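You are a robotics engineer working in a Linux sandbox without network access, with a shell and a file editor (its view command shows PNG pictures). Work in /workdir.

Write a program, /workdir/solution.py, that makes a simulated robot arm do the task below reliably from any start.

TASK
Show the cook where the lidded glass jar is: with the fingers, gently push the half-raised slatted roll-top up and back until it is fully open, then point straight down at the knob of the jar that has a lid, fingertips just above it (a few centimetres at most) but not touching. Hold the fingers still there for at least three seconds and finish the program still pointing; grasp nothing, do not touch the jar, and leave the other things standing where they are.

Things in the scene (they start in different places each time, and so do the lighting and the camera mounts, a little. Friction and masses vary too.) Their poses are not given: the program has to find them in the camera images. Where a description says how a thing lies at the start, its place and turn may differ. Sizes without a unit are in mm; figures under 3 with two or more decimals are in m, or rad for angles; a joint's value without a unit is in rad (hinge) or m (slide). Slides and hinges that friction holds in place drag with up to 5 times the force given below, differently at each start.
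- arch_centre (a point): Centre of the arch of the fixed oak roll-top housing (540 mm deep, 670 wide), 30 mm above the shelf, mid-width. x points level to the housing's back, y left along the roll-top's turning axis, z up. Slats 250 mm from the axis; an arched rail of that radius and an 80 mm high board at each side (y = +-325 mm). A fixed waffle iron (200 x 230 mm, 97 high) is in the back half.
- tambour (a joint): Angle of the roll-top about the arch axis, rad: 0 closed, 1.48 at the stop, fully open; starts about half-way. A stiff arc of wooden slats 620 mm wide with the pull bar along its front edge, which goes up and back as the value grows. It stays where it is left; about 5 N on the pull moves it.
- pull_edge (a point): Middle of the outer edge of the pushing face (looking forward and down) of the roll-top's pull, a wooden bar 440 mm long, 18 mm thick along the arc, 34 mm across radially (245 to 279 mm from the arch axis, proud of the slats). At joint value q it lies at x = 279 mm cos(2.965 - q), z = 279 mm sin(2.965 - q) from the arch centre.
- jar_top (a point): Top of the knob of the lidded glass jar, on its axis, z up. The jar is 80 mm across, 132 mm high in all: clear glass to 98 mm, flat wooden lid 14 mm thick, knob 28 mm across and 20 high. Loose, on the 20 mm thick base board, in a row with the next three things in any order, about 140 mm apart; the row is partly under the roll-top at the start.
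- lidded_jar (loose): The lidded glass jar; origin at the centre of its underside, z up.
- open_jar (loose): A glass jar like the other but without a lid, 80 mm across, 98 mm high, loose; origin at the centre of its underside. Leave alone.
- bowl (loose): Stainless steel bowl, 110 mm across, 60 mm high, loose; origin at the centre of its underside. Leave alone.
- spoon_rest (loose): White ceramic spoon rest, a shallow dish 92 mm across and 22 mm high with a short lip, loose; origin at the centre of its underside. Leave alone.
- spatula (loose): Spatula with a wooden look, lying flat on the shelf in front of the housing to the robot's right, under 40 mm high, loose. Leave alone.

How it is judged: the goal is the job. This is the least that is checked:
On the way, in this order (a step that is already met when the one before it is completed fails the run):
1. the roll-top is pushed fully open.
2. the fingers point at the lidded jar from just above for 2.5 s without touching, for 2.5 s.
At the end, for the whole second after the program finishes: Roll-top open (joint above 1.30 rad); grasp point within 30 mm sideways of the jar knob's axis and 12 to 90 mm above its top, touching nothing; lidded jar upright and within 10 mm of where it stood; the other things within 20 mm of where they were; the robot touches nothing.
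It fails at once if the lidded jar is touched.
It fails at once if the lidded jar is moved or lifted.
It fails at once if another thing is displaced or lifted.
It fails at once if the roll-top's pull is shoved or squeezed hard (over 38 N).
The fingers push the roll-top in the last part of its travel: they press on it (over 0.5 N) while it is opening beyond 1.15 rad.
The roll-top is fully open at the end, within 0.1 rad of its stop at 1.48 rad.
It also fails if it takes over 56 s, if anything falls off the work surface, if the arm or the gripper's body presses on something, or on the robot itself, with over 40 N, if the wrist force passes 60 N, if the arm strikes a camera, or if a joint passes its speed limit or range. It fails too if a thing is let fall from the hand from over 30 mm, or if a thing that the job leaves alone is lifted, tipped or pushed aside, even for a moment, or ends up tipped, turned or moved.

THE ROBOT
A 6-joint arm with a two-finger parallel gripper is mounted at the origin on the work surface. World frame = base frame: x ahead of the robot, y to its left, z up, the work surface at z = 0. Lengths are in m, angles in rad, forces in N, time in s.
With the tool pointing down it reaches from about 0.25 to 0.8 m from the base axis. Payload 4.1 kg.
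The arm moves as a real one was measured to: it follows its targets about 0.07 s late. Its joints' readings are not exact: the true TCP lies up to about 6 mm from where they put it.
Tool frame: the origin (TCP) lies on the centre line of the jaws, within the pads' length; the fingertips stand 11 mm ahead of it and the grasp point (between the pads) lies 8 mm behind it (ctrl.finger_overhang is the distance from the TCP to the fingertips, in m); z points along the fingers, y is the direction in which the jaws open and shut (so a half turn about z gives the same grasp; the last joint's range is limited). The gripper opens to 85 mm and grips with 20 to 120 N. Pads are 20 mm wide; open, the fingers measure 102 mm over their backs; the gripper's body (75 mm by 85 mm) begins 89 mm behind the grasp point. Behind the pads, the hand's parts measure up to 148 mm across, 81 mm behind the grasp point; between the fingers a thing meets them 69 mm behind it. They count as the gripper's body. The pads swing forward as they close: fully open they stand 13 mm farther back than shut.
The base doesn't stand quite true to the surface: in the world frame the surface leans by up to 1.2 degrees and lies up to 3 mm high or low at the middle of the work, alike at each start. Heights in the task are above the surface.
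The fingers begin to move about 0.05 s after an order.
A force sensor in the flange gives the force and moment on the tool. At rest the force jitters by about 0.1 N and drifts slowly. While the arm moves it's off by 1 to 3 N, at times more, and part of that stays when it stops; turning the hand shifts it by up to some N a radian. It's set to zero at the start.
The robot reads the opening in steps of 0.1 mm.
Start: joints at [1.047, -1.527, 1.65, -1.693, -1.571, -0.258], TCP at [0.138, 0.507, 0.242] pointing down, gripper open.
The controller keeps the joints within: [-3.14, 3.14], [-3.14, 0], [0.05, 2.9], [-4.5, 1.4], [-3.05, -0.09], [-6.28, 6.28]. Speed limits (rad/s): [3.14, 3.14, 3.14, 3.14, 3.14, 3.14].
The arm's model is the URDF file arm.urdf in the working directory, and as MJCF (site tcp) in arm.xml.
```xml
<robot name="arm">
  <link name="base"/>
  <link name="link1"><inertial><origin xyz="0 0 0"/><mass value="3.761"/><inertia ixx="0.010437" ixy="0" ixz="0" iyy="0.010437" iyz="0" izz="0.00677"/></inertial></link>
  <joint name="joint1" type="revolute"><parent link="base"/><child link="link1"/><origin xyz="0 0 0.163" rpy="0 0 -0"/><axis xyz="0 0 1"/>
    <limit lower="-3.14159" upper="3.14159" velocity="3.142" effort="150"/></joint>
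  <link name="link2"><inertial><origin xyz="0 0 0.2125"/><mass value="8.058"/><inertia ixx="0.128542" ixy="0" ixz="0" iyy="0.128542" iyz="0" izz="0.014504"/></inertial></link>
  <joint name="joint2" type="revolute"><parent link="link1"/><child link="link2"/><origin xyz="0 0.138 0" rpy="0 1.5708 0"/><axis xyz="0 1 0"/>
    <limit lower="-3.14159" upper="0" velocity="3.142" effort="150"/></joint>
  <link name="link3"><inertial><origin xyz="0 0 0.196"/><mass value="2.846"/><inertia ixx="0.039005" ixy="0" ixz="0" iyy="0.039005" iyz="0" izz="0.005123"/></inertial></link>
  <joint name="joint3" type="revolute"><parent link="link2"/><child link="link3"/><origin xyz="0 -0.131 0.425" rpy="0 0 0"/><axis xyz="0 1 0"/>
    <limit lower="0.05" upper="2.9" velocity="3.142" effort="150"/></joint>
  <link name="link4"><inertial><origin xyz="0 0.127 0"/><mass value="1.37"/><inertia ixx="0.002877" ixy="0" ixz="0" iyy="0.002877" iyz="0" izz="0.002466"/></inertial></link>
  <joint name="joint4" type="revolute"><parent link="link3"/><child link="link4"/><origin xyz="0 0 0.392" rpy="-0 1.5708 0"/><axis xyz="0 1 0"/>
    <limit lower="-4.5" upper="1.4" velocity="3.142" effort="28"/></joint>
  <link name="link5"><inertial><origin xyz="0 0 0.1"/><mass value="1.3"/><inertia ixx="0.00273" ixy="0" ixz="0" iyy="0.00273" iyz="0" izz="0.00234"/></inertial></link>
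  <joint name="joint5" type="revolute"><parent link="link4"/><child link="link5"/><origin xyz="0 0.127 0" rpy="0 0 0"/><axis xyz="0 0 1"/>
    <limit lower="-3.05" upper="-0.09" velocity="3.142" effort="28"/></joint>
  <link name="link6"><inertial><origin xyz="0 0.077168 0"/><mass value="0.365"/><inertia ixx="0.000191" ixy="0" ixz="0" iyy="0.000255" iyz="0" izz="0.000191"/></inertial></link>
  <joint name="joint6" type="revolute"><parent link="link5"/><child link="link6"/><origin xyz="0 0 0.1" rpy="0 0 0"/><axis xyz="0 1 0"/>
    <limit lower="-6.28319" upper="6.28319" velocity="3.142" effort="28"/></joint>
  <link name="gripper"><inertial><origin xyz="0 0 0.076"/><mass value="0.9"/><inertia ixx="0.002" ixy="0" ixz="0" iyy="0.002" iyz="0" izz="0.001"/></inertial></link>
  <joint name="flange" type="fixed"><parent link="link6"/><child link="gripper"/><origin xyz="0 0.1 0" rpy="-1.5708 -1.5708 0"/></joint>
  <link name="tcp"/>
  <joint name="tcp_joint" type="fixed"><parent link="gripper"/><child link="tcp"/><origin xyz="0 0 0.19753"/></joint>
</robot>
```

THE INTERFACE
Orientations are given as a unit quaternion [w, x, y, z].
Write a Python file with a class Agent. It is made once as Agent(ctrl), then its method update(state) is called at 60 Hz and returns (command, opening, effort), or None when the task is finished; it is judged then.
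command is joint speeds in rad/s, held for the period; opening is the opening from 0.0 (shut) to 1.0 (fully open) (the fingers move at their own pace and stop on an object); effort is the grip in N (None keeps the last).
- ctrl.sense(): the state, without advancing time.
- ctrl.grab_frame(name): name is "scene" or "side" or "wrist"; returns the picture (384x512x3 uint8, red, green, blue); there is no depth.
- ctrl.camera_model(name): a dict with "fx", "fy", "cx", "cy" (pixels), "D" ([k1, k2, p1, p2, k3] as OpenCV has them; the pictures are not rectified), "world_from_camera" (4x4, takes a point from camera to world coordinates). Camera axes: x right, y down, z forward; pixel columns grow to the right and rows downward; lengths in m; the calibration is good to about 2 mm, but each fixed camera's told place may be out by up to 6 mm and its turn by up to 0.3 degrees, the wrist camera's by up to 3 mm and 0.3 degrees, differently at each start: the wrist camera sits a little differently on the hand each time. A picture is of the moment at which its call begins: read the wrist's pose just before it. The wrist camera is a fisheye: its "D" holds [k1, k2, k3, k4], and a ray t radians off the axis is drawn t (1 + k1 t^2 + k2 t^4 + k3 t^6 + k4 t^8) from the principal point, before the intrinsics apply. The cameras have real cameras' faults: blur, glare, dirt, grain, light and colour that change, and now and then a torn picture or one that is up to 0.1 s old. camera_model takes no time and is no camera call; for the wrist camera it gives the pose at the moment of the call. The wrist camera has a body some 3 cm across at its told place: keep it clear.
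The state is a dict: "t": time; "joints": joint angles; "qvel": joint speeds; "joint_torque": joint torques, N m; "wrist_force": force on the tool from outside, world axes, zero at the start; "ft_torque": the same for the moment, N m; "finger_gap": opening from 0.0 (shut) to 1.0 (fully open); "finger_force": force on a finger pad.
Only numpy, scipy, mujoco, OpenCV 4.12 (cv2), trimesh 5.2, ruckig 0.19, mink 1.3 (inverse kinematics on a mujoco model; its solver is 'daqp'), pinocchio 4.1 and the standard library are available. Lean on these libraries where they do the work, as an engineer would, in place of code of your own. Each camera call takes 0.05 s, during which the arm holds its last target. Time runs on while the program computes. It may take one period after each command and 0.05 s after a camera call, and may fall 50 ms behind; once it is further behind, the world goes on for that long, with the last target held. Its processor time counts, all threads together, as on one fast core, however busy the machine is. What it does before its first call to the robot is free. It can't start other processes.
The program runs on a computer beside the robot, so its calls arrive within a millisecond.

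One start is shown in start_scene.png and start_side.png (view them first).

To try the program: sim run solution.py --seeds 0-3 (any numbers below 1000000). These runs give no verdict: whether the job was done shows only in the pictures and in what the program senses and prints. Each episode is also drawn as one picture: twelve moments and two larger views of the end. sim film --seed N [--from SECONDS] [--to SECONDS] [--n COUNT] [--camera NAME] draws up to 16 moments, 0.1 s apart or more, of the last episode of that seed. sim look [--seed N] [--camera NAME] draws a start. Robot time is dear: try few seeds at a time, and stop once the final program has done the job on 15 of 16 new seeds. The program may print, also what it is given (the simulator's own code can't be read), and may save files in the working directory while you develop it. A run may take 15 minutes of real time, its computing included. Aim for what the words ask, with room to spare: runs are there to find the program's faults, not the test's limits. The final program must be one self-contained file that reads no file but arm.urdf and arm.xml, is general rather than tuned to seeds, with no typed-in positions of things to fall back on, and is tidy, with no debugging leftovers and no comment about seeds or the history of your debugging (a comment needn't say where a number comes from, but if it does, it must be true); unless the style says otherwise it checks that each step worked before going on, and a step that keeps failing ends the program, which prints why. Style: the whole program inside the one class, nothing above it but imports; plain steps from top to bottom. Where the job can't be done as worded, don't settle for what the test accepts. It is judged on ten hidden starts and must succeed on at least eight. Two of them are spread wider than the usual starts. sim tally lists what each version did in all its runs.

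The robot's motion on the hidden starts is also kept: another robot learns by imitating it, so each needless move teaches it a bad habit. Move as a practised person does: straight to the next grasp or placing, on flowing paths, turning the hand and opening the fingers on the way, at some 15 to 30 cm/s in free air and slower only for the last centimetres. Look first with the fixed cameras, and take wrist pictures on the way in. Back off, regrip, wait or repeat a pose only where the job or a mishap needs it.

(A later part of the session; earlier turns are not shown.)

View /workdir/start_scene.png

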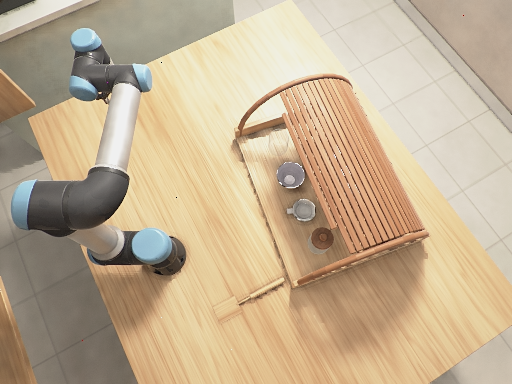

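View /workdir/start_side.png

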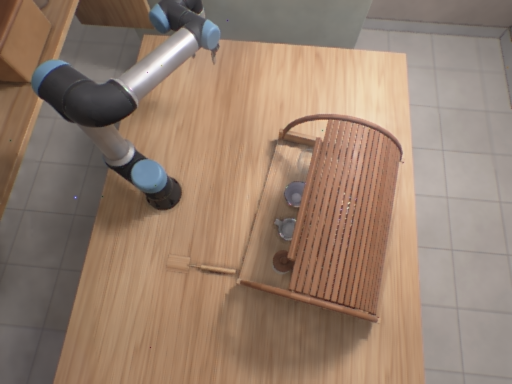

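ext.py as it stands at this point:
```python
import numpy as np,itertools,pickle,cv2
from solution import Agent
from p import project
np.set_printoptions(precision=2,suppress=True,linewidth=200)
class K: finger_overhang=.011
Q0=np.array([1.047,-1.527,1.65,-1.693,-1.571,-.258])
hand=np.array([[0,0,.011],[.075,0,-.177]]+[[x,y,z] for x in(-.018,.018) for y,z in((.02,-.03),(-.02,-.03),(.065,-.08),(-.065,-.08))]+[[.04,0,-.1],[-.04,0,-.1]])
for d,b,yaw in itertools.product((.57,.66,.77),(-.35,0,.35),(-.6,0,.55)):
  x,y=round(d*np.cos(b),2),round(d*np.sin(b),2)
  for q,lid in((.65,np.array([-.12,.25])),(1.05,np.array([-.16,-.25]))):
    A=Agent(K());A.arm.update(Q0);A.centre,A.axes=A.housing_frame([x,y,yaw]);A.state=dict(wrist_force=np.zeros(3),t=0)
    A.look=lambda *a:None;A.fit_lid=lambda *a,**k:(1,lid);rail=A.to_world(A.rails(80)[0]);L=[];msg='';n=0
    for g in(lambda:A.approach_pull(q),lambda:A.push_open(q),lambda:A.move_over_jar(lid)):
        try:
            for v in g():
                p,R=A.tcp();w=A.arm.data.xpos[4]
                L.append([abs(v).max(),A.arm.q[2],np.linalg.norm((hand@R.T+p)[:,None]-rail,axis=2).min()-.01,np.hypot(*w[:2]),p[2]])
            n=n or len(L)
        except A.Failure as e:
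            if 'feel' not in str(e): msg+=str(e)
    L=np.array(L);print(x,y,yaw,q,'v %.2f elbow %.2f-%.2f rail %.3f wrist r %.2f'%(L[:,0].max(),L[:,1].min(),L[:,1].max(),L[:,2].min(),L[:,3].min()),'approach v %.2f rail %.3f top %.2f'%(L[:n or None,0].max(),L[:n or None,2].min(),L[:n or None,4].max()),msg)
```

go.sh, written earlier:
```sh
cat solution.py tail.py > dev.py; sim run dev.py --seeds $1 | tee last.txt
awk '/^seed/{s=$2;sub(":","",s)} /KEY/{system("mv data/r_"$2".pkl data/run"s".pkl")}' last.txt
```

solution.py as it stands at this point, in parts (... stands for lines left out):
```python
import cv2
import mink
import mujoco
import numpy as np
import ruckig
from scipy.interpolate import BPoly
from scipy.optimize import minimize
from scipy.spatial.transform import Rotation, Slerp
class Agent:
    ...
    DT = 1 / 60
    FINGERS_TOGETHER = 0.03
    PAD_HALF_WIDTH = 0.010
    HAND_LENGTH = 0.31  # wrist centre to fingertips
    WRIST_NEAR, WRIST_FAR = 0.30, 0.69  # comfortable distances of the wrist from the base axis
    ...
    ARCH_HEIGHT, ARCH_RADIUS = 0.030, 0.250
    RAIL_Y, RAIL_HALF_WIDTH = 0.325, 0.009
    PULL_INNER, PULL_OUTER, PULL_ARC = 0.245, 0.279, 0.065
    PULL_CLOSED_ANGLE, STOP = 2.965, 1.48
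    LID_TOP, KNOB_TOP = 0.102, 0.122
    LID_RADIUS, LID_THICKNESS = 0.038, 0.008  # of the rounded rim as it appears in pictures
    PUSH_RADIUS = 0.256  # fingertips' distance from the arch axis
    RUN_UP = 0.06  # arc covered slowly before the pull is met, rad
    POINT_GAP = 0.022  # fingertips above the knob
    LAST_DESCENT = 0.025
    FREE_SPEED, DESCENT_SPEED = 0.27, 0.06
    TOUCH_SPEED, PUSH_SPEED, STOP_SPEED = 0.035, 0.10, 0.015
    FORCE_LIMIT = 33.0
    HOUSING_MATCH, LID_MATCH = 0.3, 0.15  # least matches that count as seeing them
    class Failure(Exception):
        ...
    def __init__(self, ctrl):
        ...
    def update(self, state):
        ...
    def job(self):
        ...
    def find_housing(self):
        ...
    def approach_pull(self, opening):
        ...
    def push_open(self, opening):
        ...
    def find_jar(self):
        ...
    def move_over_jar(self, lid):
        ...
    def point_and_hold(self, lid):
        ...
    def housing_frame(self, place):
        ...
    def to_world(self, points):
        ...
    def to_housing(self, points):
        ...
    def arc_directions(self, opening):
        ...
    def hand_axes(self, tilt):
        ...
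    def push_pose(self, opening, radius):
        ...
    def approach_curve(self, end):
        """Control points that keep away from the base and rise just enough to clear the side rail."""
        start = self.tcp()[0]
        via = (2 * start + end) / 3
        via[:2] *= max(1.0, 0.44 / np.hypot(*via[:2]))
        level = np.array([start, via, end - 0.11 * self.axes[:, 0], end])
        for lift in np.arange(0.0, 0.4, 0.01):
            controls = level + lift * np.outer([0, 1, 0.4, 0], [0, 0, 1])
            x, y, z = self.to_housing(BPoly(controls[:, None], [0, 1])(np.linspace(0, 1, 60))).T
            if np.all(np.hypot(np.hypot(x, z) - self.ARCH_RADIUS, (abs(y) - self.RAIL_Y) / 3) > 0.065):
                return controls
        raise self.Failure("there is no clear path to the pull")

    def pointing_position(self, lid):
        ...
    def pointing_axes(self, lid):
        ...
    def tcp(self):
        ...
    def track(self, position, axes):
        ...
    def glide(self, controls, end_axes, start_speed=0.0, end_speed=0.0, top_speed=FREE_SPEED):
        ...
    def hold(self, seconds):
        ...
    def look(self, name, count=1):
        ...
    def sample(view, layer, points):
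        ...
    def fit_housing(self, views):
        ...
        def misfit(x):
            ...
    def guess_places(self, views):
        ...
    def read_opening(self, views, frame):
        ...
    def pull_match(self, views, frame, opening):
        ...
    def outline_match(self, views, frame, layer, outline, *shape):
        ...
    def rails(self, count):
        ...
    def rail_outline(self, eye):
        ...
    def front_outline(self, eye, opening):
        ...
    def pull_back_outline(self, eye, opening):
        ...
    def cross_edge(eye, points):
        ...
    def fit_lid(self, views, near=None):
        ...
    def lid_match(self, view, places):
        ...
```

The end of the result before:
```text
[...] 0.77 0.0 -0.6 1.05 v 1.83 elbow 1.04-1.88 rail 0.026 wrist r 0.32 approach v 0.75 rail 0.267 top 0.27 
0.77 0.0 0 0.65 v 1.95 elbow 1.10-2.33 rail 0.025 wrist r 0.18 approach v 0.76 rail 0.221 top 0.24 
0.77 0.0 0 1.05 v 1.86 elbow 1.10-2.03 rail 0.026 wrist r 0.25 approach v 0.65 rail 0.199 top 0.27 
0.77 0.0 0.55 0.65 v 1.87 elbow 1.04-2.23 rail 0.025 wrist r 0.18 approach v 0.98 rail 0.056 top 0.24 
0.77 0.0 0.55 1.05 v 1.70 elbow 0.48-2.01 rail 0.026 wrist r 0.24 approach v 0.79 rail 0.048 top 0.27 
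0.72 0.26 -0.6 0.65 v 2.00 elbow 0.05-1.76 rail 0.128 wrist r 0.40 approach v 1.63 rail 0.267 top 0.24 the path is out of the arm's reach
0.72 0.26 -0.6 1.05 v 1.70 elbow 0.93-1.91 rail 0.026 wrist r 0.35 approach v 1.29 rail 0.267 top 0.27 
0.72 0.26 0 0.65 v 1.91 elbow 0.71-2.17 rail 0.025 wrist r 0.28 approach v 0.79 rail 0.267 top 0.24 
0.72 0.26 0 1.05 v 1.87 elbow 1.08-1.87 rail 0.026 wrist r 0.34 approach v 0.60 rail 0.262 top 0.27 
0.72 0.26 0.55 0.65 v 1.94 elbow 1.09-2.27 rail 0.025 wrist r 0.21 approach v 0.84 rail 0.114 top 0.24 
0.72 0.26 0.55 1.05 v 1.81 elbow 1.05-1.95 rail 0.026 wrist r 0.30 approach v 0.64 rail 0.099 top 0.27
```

```bash
cd /workdir; python - <<'E'
s=open('solution.py').read()
a='''            if np.all(np.hypot(np.hypot(x, z) - self.ARCH_RADIUS, (abs(y) - self.RAIL_Y) / 3) > 0.065):
'''
assert a in s
s=s.replace(a,'''            # Sideways room counts for less, as the hand is wide.
            room = np.hypot(np.hypot(x, z) - self.ARCH_RADIUS, (abs(y) - self.RAIL_Y) / 3)
            if room.min() > min(0.065, 0.9 * room[0]):
''')
open('solution.py','w').write(s)
E
python ext.py | grep -e "^0.54 0.2 0.55" -e path
sh go.sh 200 | grep -v -e KEY -e drawn -e printed; grep -q Done last.txt && sh go.sh 201-209 | grep -v -e KEY -e drawn -e printed; python chk.py $(seq 200 209)
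```

View /workdir/pics/z.png

```text
0.54 0.2 0.55 0.65 v 1.98 elbow 1.28-2.25 rail 0.025 wrist r 0.11 approach v 1.22 rail 0.041 top 0.27 
0.54 0.2 0.55 1.05 v 1.97 elbow 1.28-2.15 rail 0.026 wrist r 0.14 approach v 1.05 rail 0.037 top 0.29 
0.72 -0.26 0.55 1.05 v 2.00 elbow 0.05-1.89 rail 0.049 wrist r 0.20 approach v 0.92 rail 0.049 top 0.32 the path is out of the arm's reach
0.72 0.26 -0.6 0.65 v 2.00 elbow 0.05-1.76 rail 0.128 wrist r 0.40 approach v 1.63 rail 0.267 top 0.24 the path is out of the arm's reach
seed 200: ran (13.47 s, 0.37 s of it while the program computed)
  peaks (forces smoothed over 0.04 s; joint_speed as a share of its limit): {'wrist_N': 7.63, 'joint_speed': 0.32}
    housing 0.70 [ 0.676 -0.013  0.334] q 0.901
    lid t=6.69 match 0.51 [-0.155  0.08 ]
    lid t=8.09 match 0.39 [-0.157  0.078]
    lid t=9.01 match 0.51 [-0.155  0.08 ]
    lid t=9.01 match 0.36 [-0.155  0.078]
    Done: the roll-top is open and the fingers point at the lidded jar.
1 run
seed 201: ran (12.97 s, 0.35 s of it while the program computed)
  peaks (forces smoothed over 0.04 s; joint_speed as a share of its limit): {'wrist_N': 7.92, 'joint_speed': 0.19}
    housing 0.79 [ 0.602  0.032 -0.308] q 0.963
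    lid t=6.19 match 0.53 [-0.17   0.025]
    lid t=7.59 match 0.61 [-0.168  0.027]
    lid t=8.51 match 0.62 [-0.17   0.025]
    lid t=8.51 match 0.54 [-0.168  0.027]
    Done: the roll-top is open and the fingers point at the lidded jar.
seed 202: ran (13.69 s, 0.42 s of it while the program computed)
  peaks (forces smoothed over 0.04 s; joint_speed as a share of its limit): {'wrist_N': 10.23, 'joint_speed': 0.34}
    housing 0.69 [0.613 0.098 0.287] q 0.875
    lid t=6.63 match 0.67 [-0.15 -0.2 ]
    lid t=8.30 match 0.67 [-0.144 -0.208]
    lid t=9.23 match 0.67 [-0.15 -0.2 ]
    lid t=9.23 match 0.50 [-0.142 -0.208]
    Done: the roll-top is open and the fingers point at the lidded jar.
seed 203: ran (14.08 s, 0.38 s of it while the program computed)
  peaks (forces smoothed over 0.04 s; joint_speed as a share of its limit): {'wrist_N': 7.02, 'joint_speed': 0.29}
    housing 0.75 [ 0.71  -0.029  0.089] q 0.791
    lid t=7.03 match 0.65 [-0.14  0.22]
    lid t=8.73 match 0.53 [-0.142  0.218]
    lid t=9.63 match 0.65 [-0.14  0.22]
    lid t=9.63 match 0.45 [-0.14   0.216]
    Done: the roll-top is open and the fingers point at the lidded jar.
seed 204: ran (13.71 s, 0.38 s of it while the program computed)
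  peaks (forces smoothed over 0.04 s; joint_speed as a share of its limit): {'wrist_N': 7.94, 'joint_speed': 0.3}
    housing 0.85 [0.695 0.048 0.279] q 0.825
    lid t=6.96 match 0.68 [-0.145 -0.075]
    lid t=8.34 match 0.63 [-0.143 -0.071]
    lid t=9.26 match 0.68 [-0.145 -0.075]
    lid t=9.26 match 0.60 [-0.143 -0.071]
    Done: the roll-top is open and the fingers point at the lidded jar.
seed 205: ran (13.86 s, 0.34 s of it while the program computed)
  peaks (forces smoothed over 0.04 s; joint_speed as a share of its limit): {'wrist_N': 9.19, 'joint_speed': 0.21}
    housing 0.82 [ 0.594 -0.111 -0.548] q 0.859
    lid t=7.13 match 0.72 [-0.13  0.08]
    lid t=8.50 match 0.55 [-0.132  0.082]
    lid t=9.40 match 0.72 [-0.13  0.08]
    lid t=9.40 match 0.53 [-0.13   0.084]
    Done: the roll-top is open and the fingers point at the lidded jar.
seed 206: ran (13.72 s, 0.37 s of it while the program computed)
  peaks (forces smoothed over 0.04 s; joint_speed as a share of its limit): {'wrist_N': 9.21, 'joint_speed': 0.22}
    housing 0.83 [ 0.613 -0.037 -0.304] q 0.953
    lid t=6.62 match 0.62 [-0.17 -0.2 ]
    lid t=8.34 match 0.66 [-0.164 -0.204]
    lid t=9.26 match 0.62 [-0.17 -0.2 ]
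    lid t=9.26 match 0.57 [-0.162 -0.204]
    Done: the roll-top is open and the fingers point at the lidded jar.
seed 207: ran (13.89 s, 0.42 s of it while the program computed)
  peaks (forces smoothed over 0.04 s; joint_speed as a share of its limit): {'wrist_N': 8.25, 'joint_speed': 0.29}
    housing 0.57 [ 0.697 -0.097  0.14 ] q 0.953
    lid t=7.22 match 0.67 [-0.13 -0.06]
    lid t=8.54 match 0.54 [-0.128 -0.062]
    lid t=9.44 match 0.67 [-0.13 -0.06]
    lid t=9.44 match 0.51 [-0.124 -0.064]
    Done: the roll-top is open and the fingers point at the lidded jar.
seed 208: ran (13.4 s, 0.38 s of it while the program computed)
  peaks (forces smoothed over 0.04 s; joint_speed as a share of its limit): {'wrist_N': 8.93, 'joint_speed': 0.31}
    housing 0.82 [ 0.652 -0.028  0.112] q 0.906
    lid t=6.36 match 0.69 [-0.125 -0.215]
    lid t=8.03 match 0.56 [-0.133 -0.213]
    lid t=8.94 match 0.69 [-0.125 -0.215]
    lid t=8.94 match 0.59 [-0.131 -0.215]
    Done: the roll-top is open and the fingers point at the lidded jar.
seed 209: ran (14.02 s, 0.36 s of it while the program computed)
  peaks (forces smoothed over 0.04 s; joint_speed as a share of its limit): {'wrist_N': 10.46, 'joint_speed': 0.27}
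    housing 0.51 [0.633 0.18  0.319] q 0.908
    lid t=7.00 match 0.65 [-0.12  0.21]
    lid t=8.67 match 0.36 [-0.122  0.206]
    lid t=9.57 match 0.65 [-0.12  0.21]
    lid t=9.57 match 0.28 [-0.124  0.206]
    Done: the roll-top is open and the fingers point at the lidded jar.
9 run
200 stop felt 1.455 seen 1.48 tip-knob mm [-2. -2. 23.] still 3.4
201 stop felt 1.472 seen 1.49 tip-knob mm [ 1.  1. 29.] still 3.4
202 stop felt 1.474 seen 1.49 tip-knob mm [ 1.  1. 32.] still 3.4
203 stop felt 1.462 seen 1.49 tip-knob mm [-2.  1. 20.] still 3.4
204 stop felt 1.470 seen 1.48 tip-knob mm [ 3.  1. 31.] still 3.4
205 stop felt 1.495 seen 1.50 tip-knob mm [-2. -0. 25.] still 3.4
206 stop felt 1.480 seen 1.49 tip-knob mm [ 1.  1. 32.] still 3.4
207 stop felt 1.478 seen 1.48 tip-knob mm [ 1.  2. 32.] still 3.4
208 stop felt 1.443 seen 1.48 tip-knob mm [ 2.  3. 34.] still 3.4
209 stop felt 1.514 seen 1.52 tip-knob mm [ 0.  0. 16.] still 3.4
```

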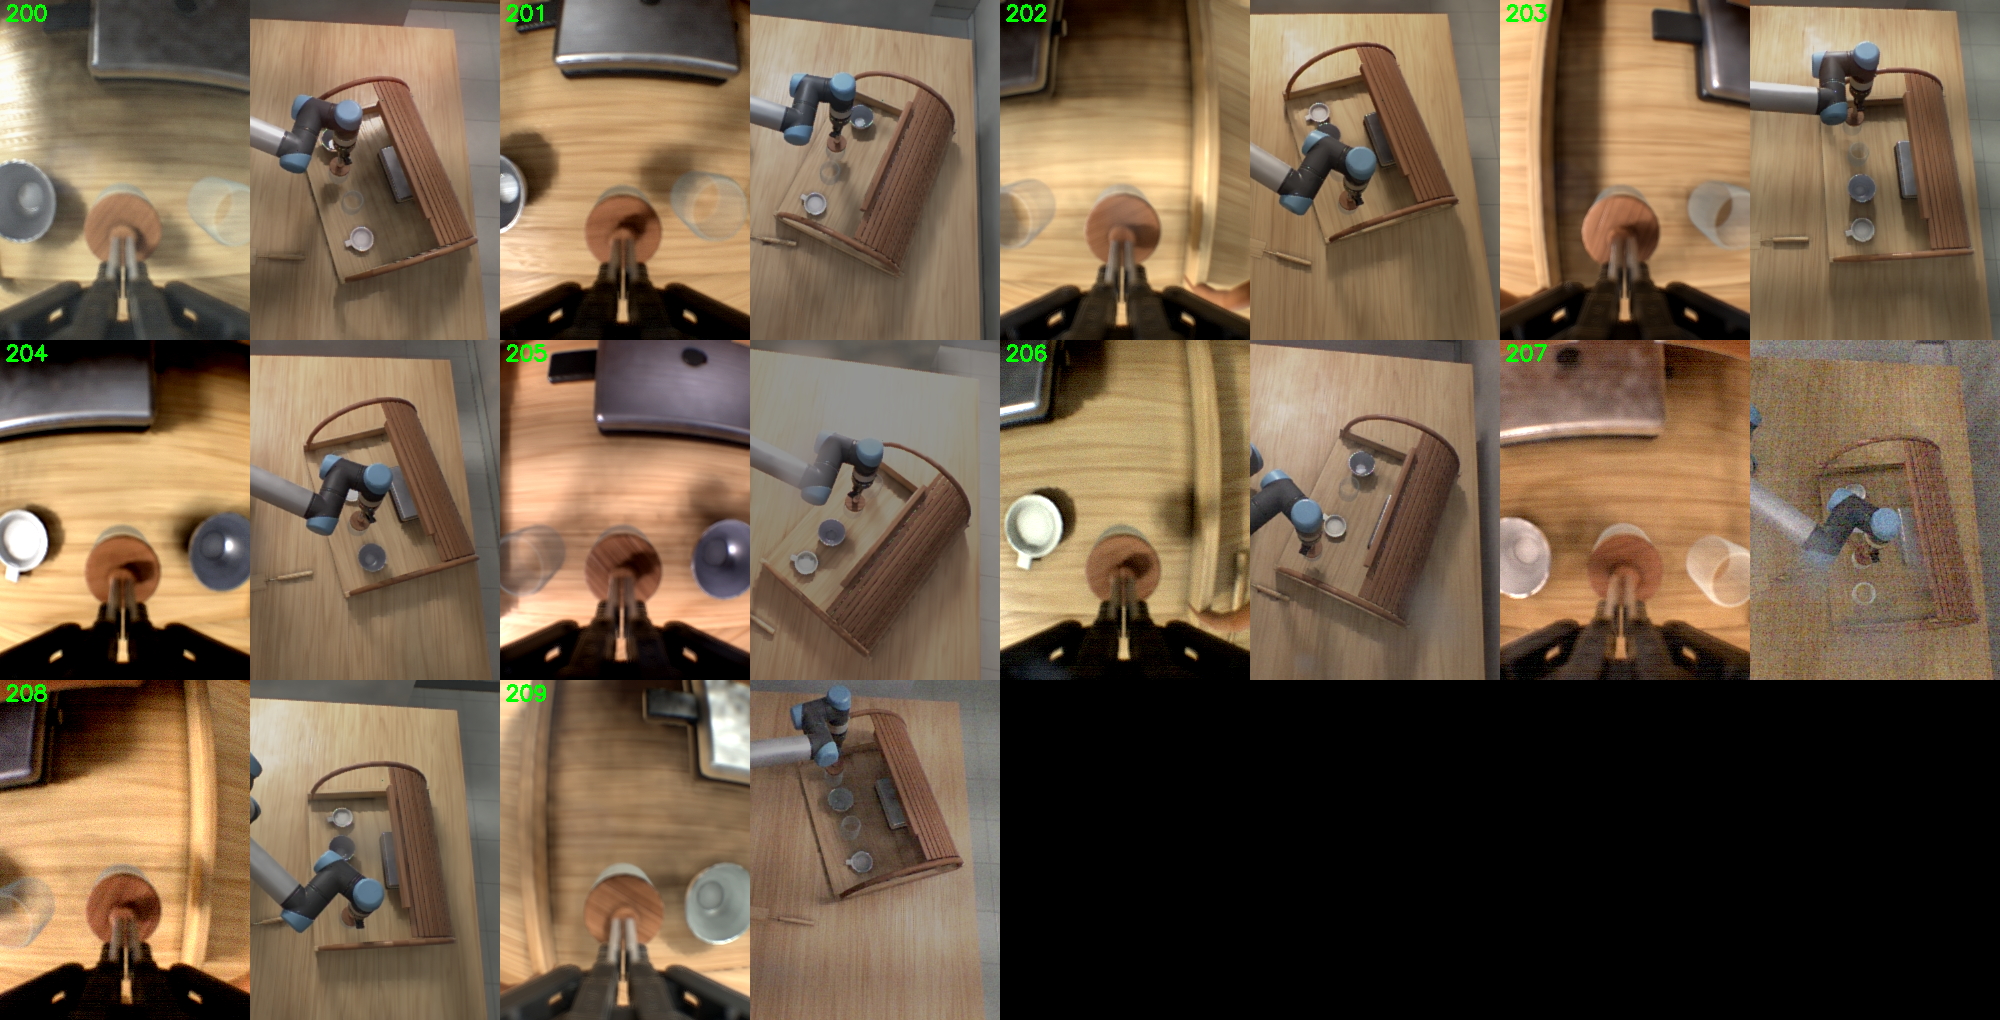

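```bash
cd /workdir; sim run solution.py --seeds 210-215 | grep -v printed; sim tally; python - <<'E'
import cv2,glob,numpy as np
t=[cv2.resize(cv2.imread(glob.glob(f'pics/film_*_{s}.png')[0])[675:],None,fx=.8,fy=.8) for s in range(210,216)]
cv2.imwrite('pics/z.png',np.vstack([np.hstack(t[k:k+2]) for k in(0,2,4)]))
E
sed -n 1,235p solution.py
```

View /workdir/pics/z.png

```text
seed 210: ran (13.32 s, 0.38 s of it while the program computed)
  peaks (forces smoothed over 0.04 s; joint_speed as a share of its limit): {'wrist_N': 9.91, 'joint_speed': 0.22}
    Done: the roll-top is open and the fingers point at the lidded jar.
seed 211: ran (13.79 s, 0.36 s of it while the program computed)
  peaks (forces smoothed over 0.04 s; joint_speed as a share of its limit): {'wrist_N': 10.74, 'joint_speed': 0.27}
    Done: the roll-top is open and the fingers point at the lidded jar.
seed 212: ran (13.94 s, 0.39 s of it while the program computed)
  peaks (forces smoothed over 0.04 s; joint_speed as a share of its limit): {'wrist_N': 9.38, 'joint_speed': 0.24}
    Done: the roll-top is open and the fingers point at the lidded jar.
seed 213: ran (13.3 s, 0.37 s of it while the program computed)
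  peaks (forces smoothed over 0.04 s; joint_speed as a share of its limit): {'wrist_N': 9.64, 'joint_speed': 0.23}
    Done: the roll-top is open and the fingers point at the lidded jar.
seed 214: ran (14.4 s, 0.4 s of it while the program computed)
  peaks (forces smoothed over 0.04 s; joint_speed as a share of its limit): {'wrist_N': 8.02, 'joint_speed': 0.31}
    Done: the roll-top is open and the fingers point at the lidded jar.
seed 215: ran (13.22 s, 0.32 s of it while the program computed)
  peaks (forces smoothed over 0.04 s; joint_speed as a share of its limit): {'wrist_N': 7.87, 'joint_speed': 0.34}
    Done: the roll-top is open and the fingers point at the lidded jar.
seed 210 drawn, picture: /workdir/pics/film_48_210.png
seed 211 drawn, picture: /workdir/pics/film_48_211.png
seed 212 drawn, picture: /workdir/pics/film_48_212.png
seed 213 drawn, picture: /workdir/pics/film_48_213.png
seed 214 drawn, picture: /workdir/pics/film_48_214.png
seed 215 drawn, picture: /workdir/pics/film_48_215.png
6 run
version 1, grab.py: 12 runs, on seeds 0-11; peak wrist force 0 N, highest fall 0 mm, largest shift of a thing to be left alone 0 mm
version 2, dev.py: 2 runs, on seeds 2-3; peak wrist force 13 N, highest fall 0 mm, largest shift of a thing to be left alone 0 mm
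version 3, dev.py: 4 runs, on seeds 4-7; peak wrist force 29 N, highest fall 0 mm, largest shift of a thing to be left alone 0 mm
version 4, dev.py: 4 runs, on seeds 2,4,6-7; peak wrist force 9 N, highest fall 0 mm, largest shift of a thing to be left alone 0 mm
version 5, dev.py: 2 runs, on seeds 2,6; peak wrist force 8 N, highest fall 0 mm, largest shift of a thing to be left alone 0 mm
version 6, dev.py: 8 runs, on seeds 100-107; peak wrist force 10 N, highest fall 0 mm, largest shift of a thing to be left alone 0 mm
version 7, dev.py: 10 runs, on seeds 200-209; peak wrist force 10 N, highest fall 0 mm, largest shift of a thing to be left alone 0 mm
version 8, solution.py as it stands: 6 runs, on seeds 210-215; peak wrist force 11 N, highest fall 0 mm, largest shift of a thing to be left alone 0 mm
import cv2
import mink
import mujoco
import numpy as np
import ruckig
from scipy.interpolate import BPoly
from scipy.optimize import minimize
from scipy.spatial.transform import Rotation, Slerp


class Agent:
    """Pushes the roll-top open, then points down at the knob of the lidded jar.

    The housing frame has its origin at the arch centre: x back, y left, z up.
    Steps are generators that yield one set of joint speeds per period.
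    """

    DT = 1 / 60
    FINGERS_TOGETHER = 0.03
    PAD_HALF_WIDTH = 0.010
    HAND_LENGTH = 0.31  # wrist centre to fingertips
    WRIST_NEAR, WRIST_FAR = 0.30, 0.69  # comfortable distances of the wrist from the base axis

    # Shapes, in the housing frame.
    ARCH_HEIGHT, ARCH_RADIUS = 0.030, 0.250
    RAIL_Y, RAIL_HALF_WIDTH = 0.325, 0.009
    PULL_INNER, PULL_OUTER, PULL_ARC = 0.245, 0.279, 0.065
    PULL_CLOSED_ANGLE, STOP = 2.965, 1.48
    LID_TOP, KNOB_TOP = 0.102, 0.122
    LID_RADIUS, LID_THICKNESS = 0.038, 0.008  # of the rounded rim as it appears in pictures

    PUSH_RADIUS = 0.256  # fingertips' distance from the arch axis
    RUN_UP = 0.06  # arc covered slowly before the pull is met, rad
    POINT_GAP = 0.022  # fingertips above the knob
    LAST_DESCENT = 0.025
    FREE_SPEED, DESCENT_SPEED = 0.27, 0.06
    TOUCH_SPEED, PUSH_SPEED, STOP_SPEED = 0.035, 0.10, 0.015
    FORCE_LIMIT = 33.0
    HOUSING_MATCH, LID_MATCH = 0.3, 0.15  # least matches that count as seeing them

    class Failure(Exception):
        """A step did not work."""

    def __init__(self, ctrl):
        self.ctrl = ctrl
        model = mujoco.MjModel.from_xml_path("arm.xml")
        self.arm = mink.Configuration(model)  # the joint targets sent so far
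        self.tcp_task = mink.FrameTask("tcp", "site", position_cost=1.0, orientation_cost=0.3)
        self.limits = [mink.ConfigurationLimit(model),
                       mink.VelocityLimit(model, {f"joint{i}": 2.0 for i in range(1, 7)})]
        self.state = None
        self.centre = self.axes = None  # the housing frame
        self.row_views = []  # pictures that may show the lid
        self.steps = self.job()

    def update(self, state):
        self.state = state
        try:
            return next(self.steps), self.FINGERS_TOGETHER, 20.0
        except StopIteration:
            return None
        except self.Failure as reason:
            print(f"Stopped: {reason}")
            return None

    # ---- The job

    def job(self):
        self.arm.update(np.array(self.state["joints"]))
        opening = self.find_housing()
        yield from self.approach_pull(opening)
        yield from self.push_open(opening)
        lid = self.find_jar()
        lid = yield from self.move_over_jar(lid)
        yield from self.point_and_hold(lid)
        print("Done: the roll-top is open and the fingers point at the lidded jar.")

    def find_housing(self):
        """Sets the housing frame from the fixed cameras; returns the roll-top's angle."""
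        for _ in range(3):
            views = [self.look("scene", 3), self.look("side", 3)]
            match, place, opening = self.fit_housing(views)
            if match > self.HOUSING_MATCH:
                self.centre, self.axes = self.housing_frame(place)
                return opening
        raise self.Failure("the fixed cameras do not show the roll-top housing")

    def approach_pull(self, opening):
        """Sweeps to the pull, closing the fingers and looking in at the row on the way."""
        end, axes = self.push_pose(opening - self.RUN_UP, self.PUSH_RADIUS)
        look_at = [0.06, 0.13]
        for speeds in self.glide(self.approach_curve(end), axes, end_speed=self.TOUCH_SPEED):
            yield speeds
            if look_at and np.linalg.norm(self.tcp()[0] - end) < look_at[-1]:
                look_at.pop()
                self.row_views.append(self.look("wrist"))

    def push_open(self, opening):
        """Carries the pull along its arc until the stop is felt, then takes the pressure off."""
        angle, radius, speed = opening - self.RUN_UP, self.PUSH_RADIUS, self.TOUCH_SPEED
        unloaded = np.array(self.state["wrist_force"])
        pushes = []
        while True:
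            outward, onward = self.arc_directions(angle)
            force = (unloaded - self.state["wrist_force"]) @ self.axes
            pushes.append(force @ onward)
            left = (self.STOP - angle) * radius
            stop_felt = left < 0.016 and pushes[-1] > np.median(pushes[-25:]) + 4.0
            if stop_felt or np.linalg.norm(force) > self.FORCE_LIMIT or left < -0.025:
                break
            # Give way radially, so that the push stays along the arc.
            rubbing = force @ outward - np.clip(force @ outward, -4.0, 4.0)
            radius = np.clip(radius - 0.0006 * rubbing * self.DT,
                             self.PUSH_RADIUS - 0.008, self.PUSH_RADIUS + 0.008)
            braking = np.sqrt(self.STOP_SPEED ** 2 + 2 * 0.12 * max(left - 0.012, 0.0))
            cruising = self.PUSH_SPEED if angle > opening + 0.02 else self.TOUCH_SPEED
            speed = min(speed + 0.25 * self.DT, cruising, braking)
            angle += speed * self.DT / radius
            yield self.track(*self.push_pose(angle, radius))
        for eased in angle - np.linspace(0.002, 0.012, 6):
            yield self.track(*self.push_pose(eased, radius))
        if left > 0.025:
            raise self.Failure(f"the roll-top jammed at {angle:.2f} rad")
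        if left < -0.025:
            raise self.Failure("the fingers did not feel the roll-top reach its stop")

    def find_jar(self):
        """Returns the lid's (x, y) in the housing, now that the row is uncovered."""
        for count in (1, 3, 3):
            self.row_views += [self.look("scene", count), self.look("side", count)]
            match, lid = self.fit_lid(self.row_views)
            if match > self.LID_MATCH:
                return lid
        raise self.Failure("no jar with a lid is seen in the housing")

    def move_over_jar(self, lid):
        """Curves out and down to the knob, aiming again on the way; returns the lid's place."""
        start, back, up = self.tcp()[0], self.axes[:, 0], self.axes[:, 2]
        axes = self.pointing_axes(lid)
        above = self.pointing_position(lid) + self.LAST_DESCENT * up
        yield from self.glide([start, start - 0.07 * back, above + 0.07 * up, above], axes,
                              end_speed=self.DESCENT_SPEED)
        self.row_views.append(self.look("wrist"))
        match, seen = self.fit_lid(self.row_views[-1:], near=lid)
        if match > self.LID_MATCH:
            lid = seen
        start = self.tcp()[0]
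        yield from self.glide([start, start - self.LAST_DESCENT / 3 * up, self.pointing_position(lid)],
                              axes, start_speed=self.DESCENT_SPEED, top_speed=self.DESCENT_SPEED)
        return lid

    def point_and_hold(self, lid):
        """Checks that the lid lies under the fingertips, and keeps them still."""
        for _ in range(4):
            yield from self.hold(0.3)
            self.row_views.append(self.look("wrist", 3))
            match, seen = self.fit_lid(self.row_views[-1:], near=self.fit_lid(self.row_views)[1])
            if match < self.LID_MATCH:
                yield from self.hold(0.5)
                continue
            miss = np.linalg.norm(seen - lid)
            if miss < 0.010:
                yield from self.hold(3.0)
                return
            lid = seen
            start, end, lift = self.tcp()[0], self.pointing_position(lid), [0, 0, min(miss / 3, 0.04)]
            yield from self.glide([start, start + lift, end + lift, end], self.pointing_axes(lid))
        raise self.Failure("the pictures do not show the lid under the fingertips")

    # ---- Poses

    def housing_frame(self, place):
        x, y, yaw = place
        return np.array([x, y, self.ARCH_HEIGHT]), Rotation.from_euler("z", yaw).as_matrix()

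    def to_world(self, points):
        return np.asarray(points) @ self.axes.T + self.centre

    def to_housing(self, points):
        return (points - self.centre) @ self.axes

    def arc_directions(self, opening):
        """The radial direction and the direction of opening at the pull's pushing face."""
        a = self.PULL_CLOSED_ANGLE - opening
        return np.array([np.cos(a), 0, np.sin(a)]), np.array([np.sin(a), 0, -np.cos(a)])

    def hand_axes(self, tilt):
        """Fingers down, side by side along the pull, their tips tilted to the housing's back."""
        s, c = np.sin(tilt), np.cos(tilt)
        return self.axes @ np.array([[c, 0, s], [0, -1, 0], [s, 0, -c]])

    def push_pose(self, opening, radius):
        """The TCP pose that puts the fingertips' leading edge on the pull's pushing face."""
        edge = self.to_world(radius * self.arc_directions(opening)[0])
        # The fingers lie about along the face, as far as the arm's reach allows.
        least, most = (np.hypot(*edge[:2]) - np.array([self.WRIST_FAR, self.WRIST_NEAR])) / self.HAND_LENGTH
        axes = self.hand_axes(np.clip(0.09 + 0.55 * np.tanh((self.STOP - opening) / 0.6), least, most))
        return edge - axes @ [self.PAD_HALF_WIDTH, 0, self.ctrl.finger_overhang], axes

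    def approach_curve(self, end):
        """Control points that keep away from the base and rise just enough to clear the side rail."""
        start = self.tcp()[0]
        via = (2 * start + end) / 3
        via[:2] *= max(1.0, 0.44 / np.hypot(*via[:2]))
        level = np.array([start, via, end - 0.11 * self.axes[:, 0], end])
        for lift in np.arange(0.0, 0.4, 0.01):
            controls = level + lift * np.outer([0, 1, 0.4, 0], [0, 0, 1])
            x, y, z = self.to_housing(BPoly(controls[:, None], [0, 1])(np.linspace(0, 1, 60))).T
            # Sideways room counts for less, as the hand is wide.
            room = np.hypot(np.hypot(x, z) - self.ARCH_RADIUS, (abs(y) - self.RAIL_Y) / 3)
            if room.min() > min(0.065, 0.9 * room[0]):
                return controls
        raise self.Failure("there is no clear path to the pull")

    def pointing_position(self, lid):
        return self.to_world([*lid, self.KNOB_TOP + self.POINT_GAP + self.ctrl.finger_overhang])

    def pointing_axes(self, lid):
        """Straight down; next to a side rail the hand turns its narrow side to the rail."""
        turn = -np.sign(lid[1]) * np.interp(self.RAIL_Y - abs(lid[1]), [0.075, 0.103], [1.2, 0.0])
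        return Rotation.from_euler("z", turn).as_matrix() @ self.hand_axes(0.0)

    # ---- Motion

    def tcp(self):
        pose = self.arm.get_transform_frame_to_world("tcp", "site")
        return pose.translation(), pose.rotation().as_matrix()

    def track(self, position, axes):
        """The joint speeds that bring the TCP's target to a pose in one period."""
        self.tcp_task.set_target(mink.SE3.from_rotation_and_translation(mink.SO3.from_matrix(axes), position))
        speeds = mink.solve_ik(self.arm, [self.tcp_task], self.DT, "daqp", damping=1e-8, limits=self.limits)
        self.arm.integrate_inplace(speeds, self.DT)
        if np.linalg.norm(self.tcp()[0] - position) > 0.02:
            raise self.Failure("the path is out of the arm's reach")
```

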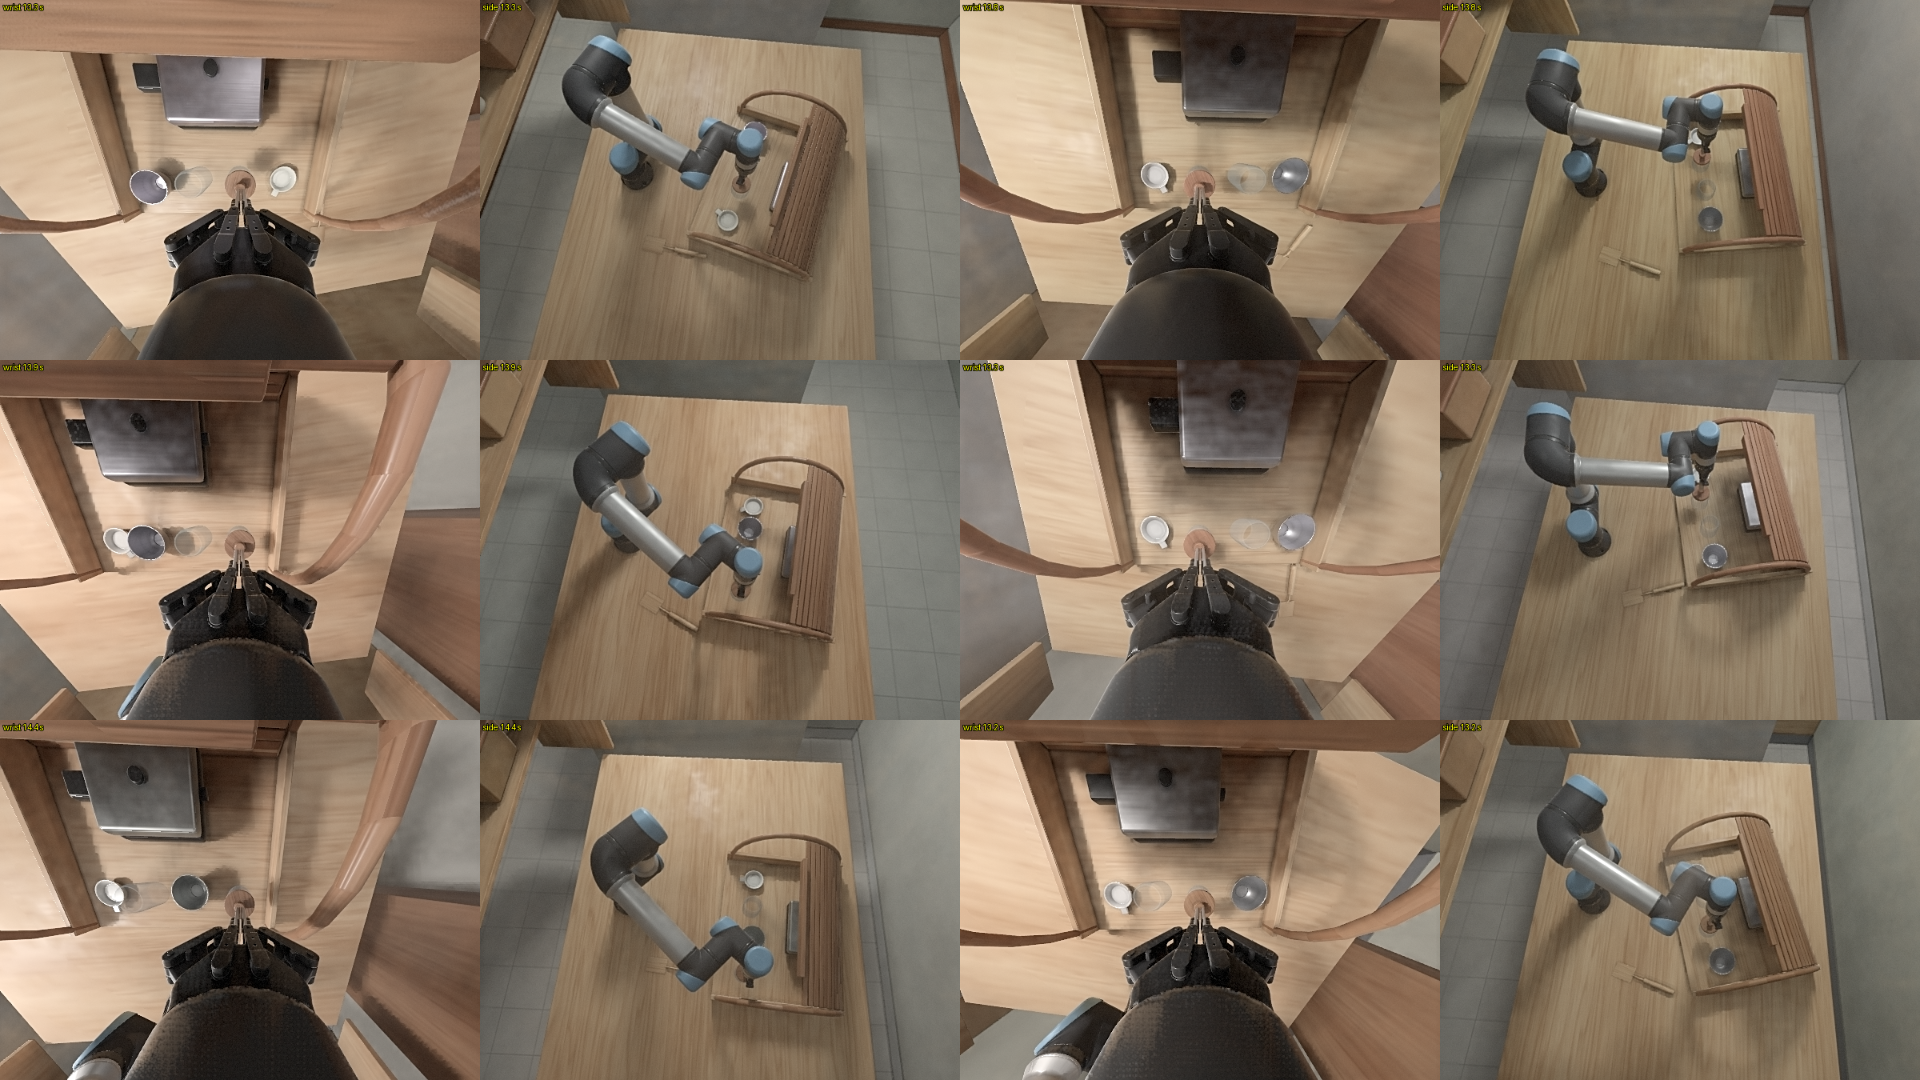

